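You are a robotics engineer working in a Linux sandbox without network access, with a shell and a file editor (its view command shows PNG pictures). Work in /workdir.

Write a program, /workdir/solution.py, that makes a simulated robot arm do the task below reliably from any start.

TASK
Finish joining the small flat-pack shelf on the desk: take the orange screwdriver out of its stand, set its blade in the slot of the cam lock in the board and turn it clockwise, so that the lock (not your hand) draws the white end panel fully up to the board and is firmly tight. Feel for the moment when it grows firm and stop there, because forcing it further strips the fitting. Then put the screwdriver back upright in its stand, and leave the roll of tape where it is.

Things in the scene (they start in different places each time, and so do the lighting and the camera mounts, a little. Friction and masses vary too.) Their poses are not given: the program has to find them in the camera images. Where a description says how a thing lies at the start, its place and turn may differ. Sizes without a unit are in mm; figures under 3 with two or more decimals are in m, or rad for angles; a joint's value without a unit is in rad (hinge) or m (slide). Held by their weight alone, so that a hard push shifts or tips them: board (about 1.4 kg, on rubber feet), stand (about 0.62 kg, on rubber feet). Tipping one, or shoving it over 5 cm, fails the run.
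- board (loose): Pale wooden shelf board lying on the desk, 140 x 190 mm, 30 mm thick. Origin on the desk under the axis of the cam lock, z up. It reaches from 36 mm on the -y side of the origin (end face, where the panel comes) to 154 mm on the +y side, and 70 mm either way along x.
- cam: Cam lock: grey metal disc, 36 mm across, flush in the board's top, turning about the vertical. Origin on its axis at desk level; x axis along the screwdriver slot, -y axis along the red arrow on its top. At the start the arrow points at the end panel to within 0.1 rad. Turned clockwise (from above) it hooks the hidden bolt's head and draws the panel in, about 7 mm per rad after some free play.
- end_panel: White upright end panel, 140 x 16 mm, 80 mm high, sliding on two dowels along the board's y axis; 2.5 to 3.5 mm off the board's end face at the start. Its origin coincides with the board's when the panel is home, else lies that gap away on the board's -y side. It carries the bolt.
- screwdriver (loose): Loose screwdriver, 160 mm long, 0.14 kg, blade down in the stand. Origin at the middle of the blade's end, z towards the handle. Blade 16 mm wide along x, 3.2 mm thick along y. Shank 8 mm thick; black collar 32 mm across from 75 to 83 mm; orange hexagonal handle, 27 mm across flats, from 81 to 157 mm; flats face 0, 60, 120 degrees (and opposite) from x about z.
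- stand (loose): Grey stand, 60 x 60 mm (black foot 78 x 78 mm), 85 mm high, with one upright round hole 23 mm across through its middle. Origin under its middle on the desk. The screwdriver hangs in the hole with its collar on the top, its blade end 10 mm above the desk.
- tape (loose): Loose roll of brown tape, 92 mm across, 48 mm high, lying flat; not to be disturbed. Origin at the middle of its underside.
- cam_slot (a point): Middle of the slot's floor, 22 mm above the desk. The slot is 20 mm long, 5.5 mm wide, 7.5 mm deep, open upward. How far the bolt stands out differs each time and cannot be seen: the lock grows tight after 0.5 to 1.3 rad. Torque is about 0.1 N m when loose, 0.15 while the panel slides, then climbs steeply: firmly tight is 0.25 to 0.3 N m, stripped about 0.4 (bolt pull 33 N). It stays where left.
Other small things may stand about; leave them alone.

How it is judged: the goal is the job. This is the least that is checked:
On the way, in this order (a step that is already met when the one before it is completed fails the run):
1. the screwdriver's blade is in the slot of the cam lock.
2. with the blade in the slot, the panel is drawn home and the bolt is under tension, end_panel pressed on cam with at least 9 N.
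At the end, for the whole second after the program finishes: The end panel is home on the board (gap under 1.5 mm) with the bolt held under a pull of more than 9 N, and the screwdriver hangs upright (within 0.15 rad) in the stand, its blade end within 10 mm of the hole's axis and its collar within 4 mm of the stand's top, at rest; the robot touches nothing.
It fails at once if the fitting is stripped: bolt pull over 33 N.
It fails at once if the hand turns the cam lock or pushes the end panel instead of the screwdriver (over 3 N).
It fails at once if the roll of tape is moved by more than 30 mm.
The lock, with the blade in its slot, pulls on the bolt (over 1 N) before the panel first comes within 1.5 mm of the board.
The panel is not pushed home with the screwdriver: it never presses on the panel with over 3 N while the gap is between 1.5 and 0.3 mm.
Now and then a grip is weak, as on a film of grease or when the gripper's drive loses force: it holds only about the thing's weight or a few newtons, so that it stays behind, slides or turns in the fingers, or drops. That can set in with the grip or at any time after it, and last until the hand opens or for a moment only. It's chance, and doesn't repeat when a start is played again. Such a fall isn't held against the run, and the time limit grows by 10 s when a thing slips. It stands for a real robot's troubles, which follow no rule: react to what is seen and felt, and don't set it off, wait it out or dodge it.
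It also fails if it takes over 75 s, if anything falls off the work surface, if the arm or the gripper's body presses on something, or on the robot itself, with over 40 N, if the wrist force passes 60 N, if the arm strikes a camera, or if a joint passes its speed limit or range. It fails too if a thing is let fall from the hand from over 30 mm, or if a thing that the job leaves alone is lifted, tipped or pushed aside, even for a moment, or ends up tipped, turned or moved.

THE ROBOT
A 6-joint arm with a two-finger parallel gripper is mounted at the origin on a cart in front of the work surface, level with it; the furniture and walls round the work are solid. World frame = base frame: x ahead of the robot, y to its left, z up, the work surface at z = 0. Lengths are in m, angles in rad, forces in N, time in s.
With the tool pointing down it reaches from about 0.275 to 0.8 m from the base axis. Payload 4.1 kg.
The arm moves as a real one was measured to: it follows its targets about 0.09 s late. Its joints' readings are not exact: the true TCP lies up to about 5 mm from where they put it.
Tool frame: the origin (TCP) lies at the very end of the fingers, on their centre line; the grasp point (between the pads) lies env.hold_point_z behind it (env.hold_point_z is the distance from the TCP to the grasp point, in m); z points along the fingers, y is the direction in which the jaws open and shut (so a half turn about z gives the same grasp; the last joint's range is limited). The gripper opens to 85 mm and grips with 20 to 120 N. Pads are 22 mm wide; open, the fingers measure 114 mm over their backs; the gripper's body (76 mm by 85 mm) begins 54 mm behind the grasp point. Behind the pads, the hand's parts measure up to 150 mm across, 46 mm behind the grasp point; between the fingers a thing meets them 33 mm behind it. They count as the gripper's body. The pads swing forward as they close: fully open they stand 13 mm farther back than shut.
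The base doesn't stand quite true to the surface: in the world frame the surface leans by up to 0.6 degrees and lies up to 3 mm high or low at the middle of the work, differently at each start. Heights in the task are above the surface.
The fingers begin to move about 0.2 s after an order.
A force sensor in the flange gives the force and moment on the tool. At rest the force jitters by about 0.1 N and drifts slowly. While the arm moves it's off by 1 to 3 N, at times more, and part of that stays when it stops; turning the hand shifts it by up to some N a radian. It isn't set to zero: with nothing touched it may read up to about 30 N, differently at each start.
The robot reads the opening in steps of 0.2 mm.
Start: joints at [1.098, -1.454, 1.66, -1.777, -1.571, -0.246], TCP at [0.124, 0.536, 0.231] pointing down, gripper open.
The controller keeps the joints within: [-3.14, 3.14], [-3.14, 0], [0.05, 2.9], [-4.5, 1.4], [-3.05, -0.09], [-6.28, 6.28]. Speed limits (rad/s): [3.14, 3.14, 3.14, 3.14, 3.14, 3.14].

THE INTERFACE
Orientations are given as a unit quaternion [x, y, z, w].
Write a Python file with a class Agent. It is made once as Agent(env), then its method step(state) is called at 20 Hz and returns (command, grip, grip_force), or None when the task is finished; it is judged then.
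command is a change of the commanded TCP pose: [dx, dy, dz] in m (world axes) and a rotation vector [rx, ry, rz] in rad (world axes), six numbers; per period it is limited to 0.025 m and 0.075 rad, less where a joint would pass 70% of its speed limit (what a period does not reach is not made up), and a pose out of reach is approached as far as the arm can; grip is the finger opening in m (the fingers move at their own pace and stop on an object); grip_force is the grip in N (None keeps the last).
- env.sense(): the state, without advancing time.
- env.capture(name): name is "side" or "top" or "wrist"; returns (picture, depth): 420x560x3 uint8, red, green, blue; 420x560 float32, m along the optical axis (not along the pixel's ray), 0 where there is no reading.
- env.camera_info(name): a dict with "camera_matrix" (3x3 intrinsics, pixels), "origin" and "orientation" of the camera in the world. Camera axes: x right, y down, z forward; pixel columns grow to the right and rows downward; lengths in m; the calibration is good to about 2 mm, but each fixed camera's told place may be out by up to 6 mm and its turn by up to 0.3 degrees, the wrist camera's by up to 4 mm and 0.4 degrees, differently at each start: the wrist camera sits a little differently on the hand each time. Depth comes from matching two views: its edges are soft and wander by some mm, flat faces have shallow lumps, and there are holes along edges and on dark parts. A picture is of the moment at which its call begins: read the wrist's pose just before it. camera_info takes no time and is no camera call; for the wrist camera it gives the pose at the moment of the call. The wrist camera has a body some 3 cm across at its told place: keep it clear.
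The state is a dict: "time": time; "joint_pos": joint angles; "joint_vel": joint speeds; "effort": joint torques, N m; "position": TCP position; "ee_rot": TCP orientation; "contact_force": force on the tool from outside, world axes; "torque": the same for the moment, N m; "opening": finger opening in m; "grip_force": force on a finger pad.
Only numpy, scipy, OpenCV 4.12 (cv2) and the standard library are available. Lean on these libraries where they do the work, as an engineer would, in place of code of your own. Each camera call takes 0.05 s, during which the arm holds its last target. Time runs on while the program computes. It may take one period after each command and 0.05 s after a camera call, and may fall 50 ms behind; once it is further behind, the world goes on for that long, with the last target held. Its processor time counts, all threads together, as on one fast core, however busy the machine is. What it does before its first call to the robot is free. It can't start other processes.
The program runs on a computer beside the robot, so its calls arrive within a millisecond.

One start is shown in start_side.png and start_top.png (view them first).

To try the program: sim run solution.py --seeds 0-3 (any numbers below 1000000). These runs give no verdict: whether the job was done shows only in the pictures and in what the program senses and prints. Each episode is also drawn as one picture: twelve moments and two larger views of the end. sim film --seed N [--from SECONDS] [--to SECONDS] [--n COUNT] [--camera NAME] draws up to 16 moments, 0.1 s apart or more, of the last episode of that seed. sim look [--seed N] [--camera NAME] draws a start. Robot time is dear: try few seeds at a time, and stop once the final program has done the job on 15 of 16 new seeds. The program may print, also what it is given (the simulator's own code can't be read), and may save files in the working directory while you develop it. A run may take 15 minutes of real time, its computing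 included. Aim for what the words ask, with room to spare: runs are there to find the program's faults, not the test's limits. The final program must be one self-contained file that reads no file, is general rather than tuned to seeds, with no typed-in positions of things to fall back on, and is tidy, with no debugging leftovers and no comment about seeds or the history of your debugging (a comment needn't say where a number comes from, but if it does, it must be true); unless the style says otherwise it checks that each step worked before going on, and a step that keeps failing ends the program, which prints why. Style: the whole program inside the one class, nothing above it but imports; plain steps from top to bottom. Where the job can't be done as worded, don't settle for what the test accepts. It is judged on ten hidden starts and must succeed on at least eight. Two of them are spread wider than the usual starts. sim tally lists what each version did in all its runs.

View /workdir/start_side.png

View /workdir/start_top.png

```bash
cd /workdir; ls -la; sim --help; sim run --help; sim film --help; sim look --help; python3 -V; nproc
```

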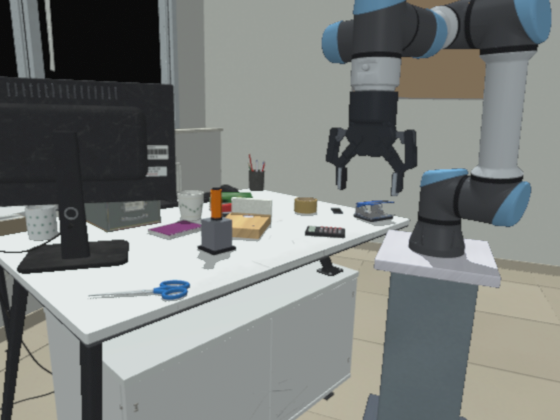

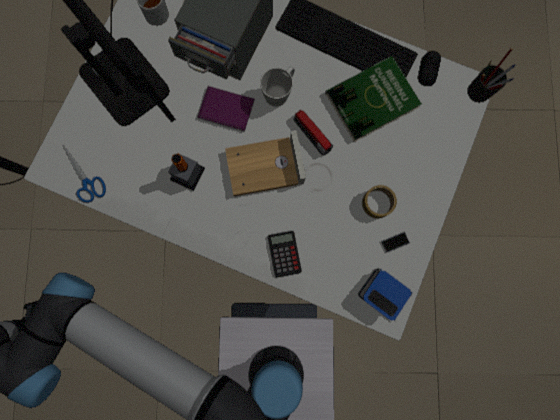

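```text
total 632
drwxr-xr-x  3 agent agent   4096 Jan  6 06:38 .
drwxr-xr-x 23 root  root    4096 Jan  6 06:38 ..
drwxr-xr-x  2 agent agent   4096 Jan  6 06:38 pics
-rw-r--r--  1 agent agent 219543 Jan  1  1970 start_side.png
-rw-r--r--  1 agent agent 410849 Jan  1  1970 start_top.png
usage: sim [-h] {run,look,film,tally} ...

positional arguments:
  {run,look,film,tally}

options:
  -h, --help            show this help message and exit
usage: sim run [-h] [--seeds SEEDS] [--film] program

positional arguments:
  program

options:
  -h, --help     show this help message and exit
  --seeds SEEDS
  --film
usage: sim film [-h] [--seed SEED] [--from START] [--to STOP] [--n N]
                [--camera CAMERA]

options:
  -h, --help       show this help message and exit
  --seed SEED
  --from START
  --to STOP
  --n N
  --camera CAMERA
usage: sim look [-h] [--seed SEED] [--camera CAMERA]

options:
  -h, --help       show this help message and exit
  --seed SEED
  --camera CAMERA
Python 3.13.15
4
```

```bash
cd /workdir; for s in 1 2 3 4 5 6; do sim look --seed $s --camera top; done; sim look --seed 1 --camera wrist; sim look --seed 1; ls pics; sim tally; python3 -c "import cv2,scipy,matplotlib"
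```

```text
picture: /workdir/pics/look_1.png
picture: /workdir/pics/look_2.png
picture: /workdir/pics/look_3.png
picture: /workdir/pics/look_4.png
picture: /workdir/pics/look_5.png
picture: /workdir/pics/look_6.png
picture: /workdir/pics/look_7.png
picture: /workdir/pics/look_8.png
look_1.png
look_2.png
look_3.png
look_4.png
look_5.png
look_6.png
look_7.png
look_8.png
no runs yet
Traceback (most recent call last):
  File "<string>", line 1, in <module>
    import cv2,scipy,matplotlib
ModuleNotFoundError: No module named 'matplotlib'
```

```bash
cd /workdir; python3 -c "
import cv2,numpy as np
im=[cv2.imread(f'pics/look_{i}.png') for i in range(1,9)]
print([i.shape for i in im])
im=[cv2.resize(i,(560,420)) for i in im]
cv2.imwrite('m.png',np.vstack([np.hstack(im[:3]),np.hstack(im[3:6]),np.hstack(im[6:]+[im[0]*0])]))"
```

View /workdir/m.png

```text
[(420, 560, 3), (420, 560, 3), (420, 560, 3), (420, 560, 3), (420, 560, 3), (420, 560, 3), (420, 560, 3), (420, 560, 3)]
```

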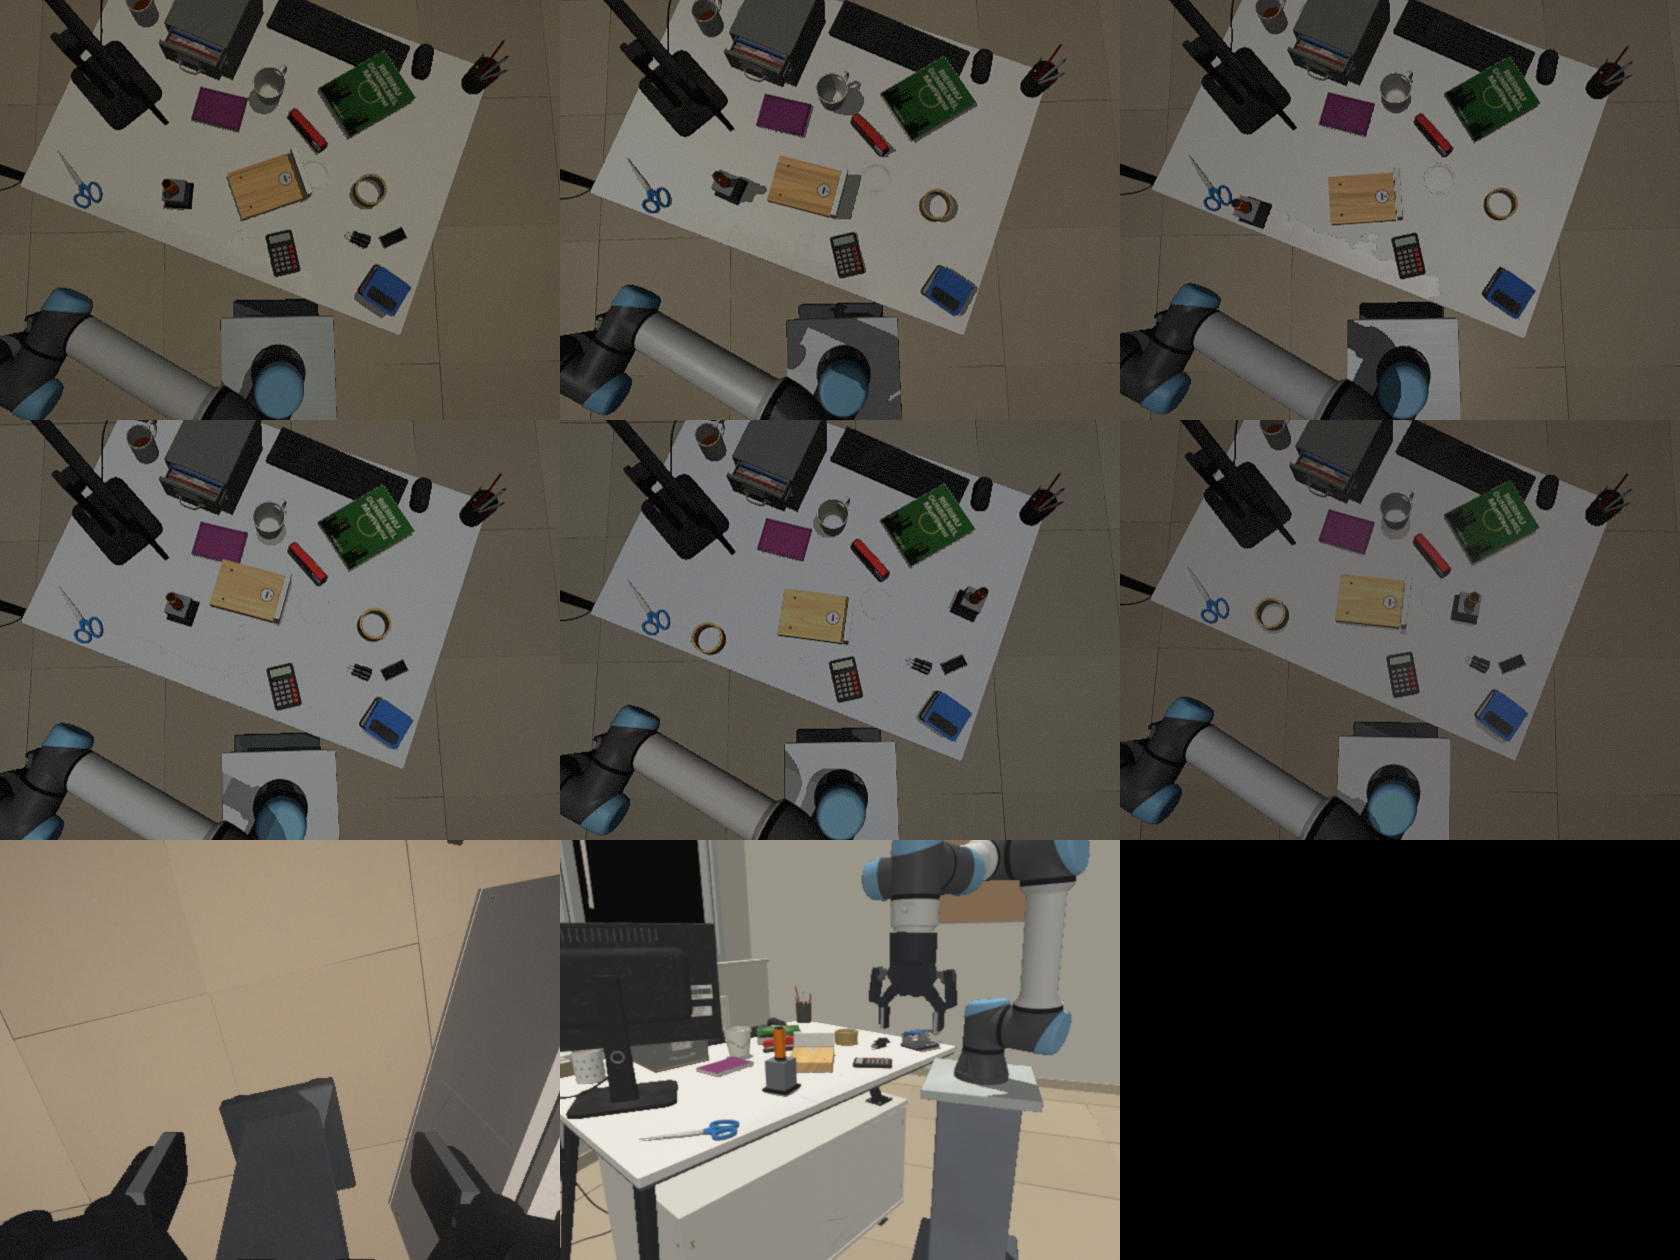

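```bash
cd /workdir; mkdir -p d; cat > probe.py <<'E'
import numpy as np, pickle, time
from scipy.spatial.transform import Rotation as R
class Agent:
    def __init__(s, env):
        s.env=env
    def step(s, st):
        e=s.env
        print(st, e.hold_point_z, [a for a in dir(e) if a[0]!='_'])
        out={'st':st}
        for n in ['top','side','wrist']:
            i=e.camera_info(n); print(n,i)
            out[n]=(e.capture(n),i)
        Rt=R.from_quat(st['ee_rot'])
        print(Rt.as_matrix().round(3))
        print(Rt.inv().apply(np.array(i['origin'])-st['position']), (Rt.inv()*R.from_quat(i['orientation'])).as_matrix().round(3))
        pickle.dump(out,open(f'd/p{int(time.time()*1000)}.pkl','wb'))
        return None
E
sim run probe.py --seeds 1-3; ls d
```

```text
seed 1: ran (1.45 s)
  peaks (forces smoothed over 0.04 s; joint_speed as a share of its limit): {'wrist_N': 0.02, 'joint_speed': 0.0}
  printed:
    {'time': 0.0, 'joint_pos': array([ 1.097904, -1.4535  ,  1.659996, -1.777296, -1.5708  , -0.246096]), 'joint_vel': array([-0.00030624,  0.0005516 , -0.00187139, -0.000102  ,  0.00269143,
            0.00130606]), 'effort': array([-2.71181679e-01, -2.77684125e+01, -2.26646740e+01, -2.51192632e+00,
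           -7.26507361e-03,  3.53895776e-03]), 'position': array([0.12365525, 0.53590217, 0.23130766]), 'ee_rot': array([7.82578127e-01, 6.22552387e-01, 2.43131248e-06, 9.13749129e-07]), 'contact_force': array([ 0.89993843, -6.27610649, -2.77704624]), 'torque': array([-0.06412595,  0.02418629, -0.06130583]), 'grip_force': 0.0, 'opening': 0.085376} 0.0187 ['IKError', 'camera_info', 'capture', 'hold_point_z', 'sense']
    top {'camera_matrix': array([[465.78567552,   0.        , 275.68030791],
           [  0.        , 465.78567552, 213.99462507],
           [  0.        ,   0.        ,   1.        ]]), 'origin': array([0.26722074, 0.01430807, 1.34263048]), 'orientation': array([-0.69901513,  0.71228592, -0.04694465,  0.04269441])}
    side {'camera_matrix': array([[412.62195445,   0.        , 278.01303703],
           [  0.        , 412.62195445, 210.86934258],
           [  0.        ,   0.        ,   1.        ]]), 'origin': array([0.01246513, 1.21475517, 0.39005736]), 'orientation': array([-0.13336459,  0.78307892, -0.59887679,  0.10172454])}
    wrist {'camera_matrix': array([[389.46506111,   0.        , 289.58848794],
           [  0.        , 389.46506111, 214.34441419],
           [  0.        ,   0.        ,   1.        ]]), 'origin': array([0.13576267, 0.61438302, 0.37351085]), 'orientation': array([ 0.98131105, -0.1115695 , -0.01808185,  0.1557367 ])}
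    [[ 0.225  0.974  0.   ]
     [ 0.974 -0.225  0.   ]
     [ 0.     0.    -1.   ]]
    [ 0.07919392 -0.00584897 -0.142203  ] [[ 0.    -0.951 -0.31 ]
     [ 1.     0.    -0.001]
     [ 0.001 -0.31   0.951]]
seed 2: ran (1.45 s)
  peaks (forces smoothed over 0.04 s; joint_speed as a share of its limit): {'wrist_N': 0.02, 'joint_speed': 0.0}
  printed:
    {'time': 0.0, 'joint_pos': array([ 1.097904, -1.4535  ,  1.659996, -1.777296, -1.5708  , -0.246096]), 'joint_vel': array([-7.03281089e-04, -8.26178513e-04,  1.75374705e-05,  1.72815261e-03,
            2.94152638e-04, -1.43229311e-03]), 'effort': array([ 6.48783327e-02, -2.82090116e+01, -2.25991911e+01, -2.49400687e+00,
           -2.11031411e-03, -2.70678395e-03]), 'position': array([0.12365525, 0.53590217, 0.23130766]), 'ee_rot': array([7.82578127e-01, 6.22552387e-01, 2.43131248e-06, 9.13749129e-07]), 'contact_force': array([-0.25998803, -2.26995729, -9.26813014]), 'torque': array([ 0.06326841,  0.13400442, -0.03328345]), 'grip_force': 0.0, 'opening': 0.085376} 0.0187 ['IKError', 'camera_info', 'capture', 'hold_point_z', 'sense']
    top {'camera_matrix': array([[465.78567552,   0.        , 275.68030791],
           [  0.        , 465.78567552, 213.99462507],
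           [  0.        ,   0.        ,   1.        ]]), 'origin': array([ 0.23997211, -0.0034534 ,  1.36902823]), 'orientation': array([-0.69417678,  0.71549421, -0.0512148 ,  0.05969655])}
    side {'camera_matrix': array([[412.62195445,   0.        , 278.01303703],
           [  0.        , 412.62195445, 210.86934258],
           [  0.        ,   0.        ,   1.        ]]), 'origin': array([0.01364652, 1.20681471, 0.3892253 ]), 'orientation': array([-0.13243905,  0.78075642, -0.59871605,  0.12007666])}
    wrist {'camera_matrix': array([[389.46506111,   0.        , 289.58848794],
           [  0.        , 389.46506111, 214.34441419],
           [  0.        ,   0.        ,   1.        ]]), 'origin': array([0.13576124, 0.61438355, 0.37351   ]), 'orientation': array([ 0.98131103, -0.11156963, -0.01808188,  0.15573672])}
    [[ 0.225  0.974  0.   ]
     [ 0.974 -0.225  0.   ]
     [ 0.     0.    -1.   ]]
    [ 0.07919411 -0.00585048 -0.14220216] [[ 0.    -0.951 -0.31 ]
     [ 1.     0.    -0.001]
     [ 0.001 -0.31   0.951]]
seed 3: ran (1.45 s)
  peaks (forces smoothed over 0.04 s; joint_speed as a share of its limit): {'wrist_N': 0.02, 'joint_speed': 0.0}
  printed:
    {'time': 0.0, 'joint_pos': array([ 1.097904, -1.4535  ,  1.659996, -1.777296, -1.5708  , -0.246096]), 'joint_vel': array([-0.00095404,  0.00099316,  0.00080649,  0.00026141, -0.00012816,
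           -0.00135432]), 'effort': array([ 3.17689192e-01, -2.82190152e+01, -2.25987398e+01, -2.48953582e+00,
            1.44274281e-02, -5.31336411e-04]), 'position': array([0.12365525, 0.53590217, 0.23130766]), 'ee_rot': array([7.82578127e-01, 6.22552387e-01, 2.43131248e-06, 9.13749129e-07]), 'contact_force': array([3.07911294, 0.09150703, 0.49046622]), 'torque': array([-0.00234187, -0.04015652, -0.01696043]), 'grip_force': 0.0, 'opening': 0.085376} 0.0187 ['IKError', 'camera_info', 'capture', 'hold_point_z', 'sense']
    top {'camera_matrix': array([[465.78567552,   0.        , 275.68030791],
           [  0.        , 465.78567552, 213.99462507],
           [  0.        ,   0.        ,   1.        ]]), 'origin': array([0.24410412, 0.00169919, 1.36055778]), 'orientation': array([-0.70049144,  0.70958868, -0.05148367,  0.05608106])}
    side {'camera_matrix': array([[412.62195445,   0.        , 278.01303703],
           [  0.        , 412.62195445, 210.86934258],
           [  0.        ,   0.        ,   1.        ]]), 'origin': array([-0.01245978,  1.20594903,  0.37543508]), 'orientation': array([-0.15494131,  0.77617648, -0.60143298,  0.10872734])}
    wrist {'camera_matrix': array([[389.46506111,   0.        , 289.58848794],
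           [  0.        , 389.46506111, 214.34441419],
           [  0.        ,   0.        ,   1.        ]]), 'origin': array([0.1357635 , 0.61438329, 0.37351108]), 'orientation': array([ 0.98131104, -0.11156958, -0.01808182,  0.15573669])}
    [[ 0.225  0.974  0.   ]
     [ 0.974 -0.225  0.   ]
     [ 0.     0.    -1.   ]]
    [ 0.07919436 -0.00584822 -0.14220324] [[ 0.    -0.951 -0.31 ]
     [ 1.     0.    -0.001]
     [ 0.001 -0.31   0.951]]
3 run
p1799217612514.pkl
p1799217612574.pkl
p1799217612765.pkl
```

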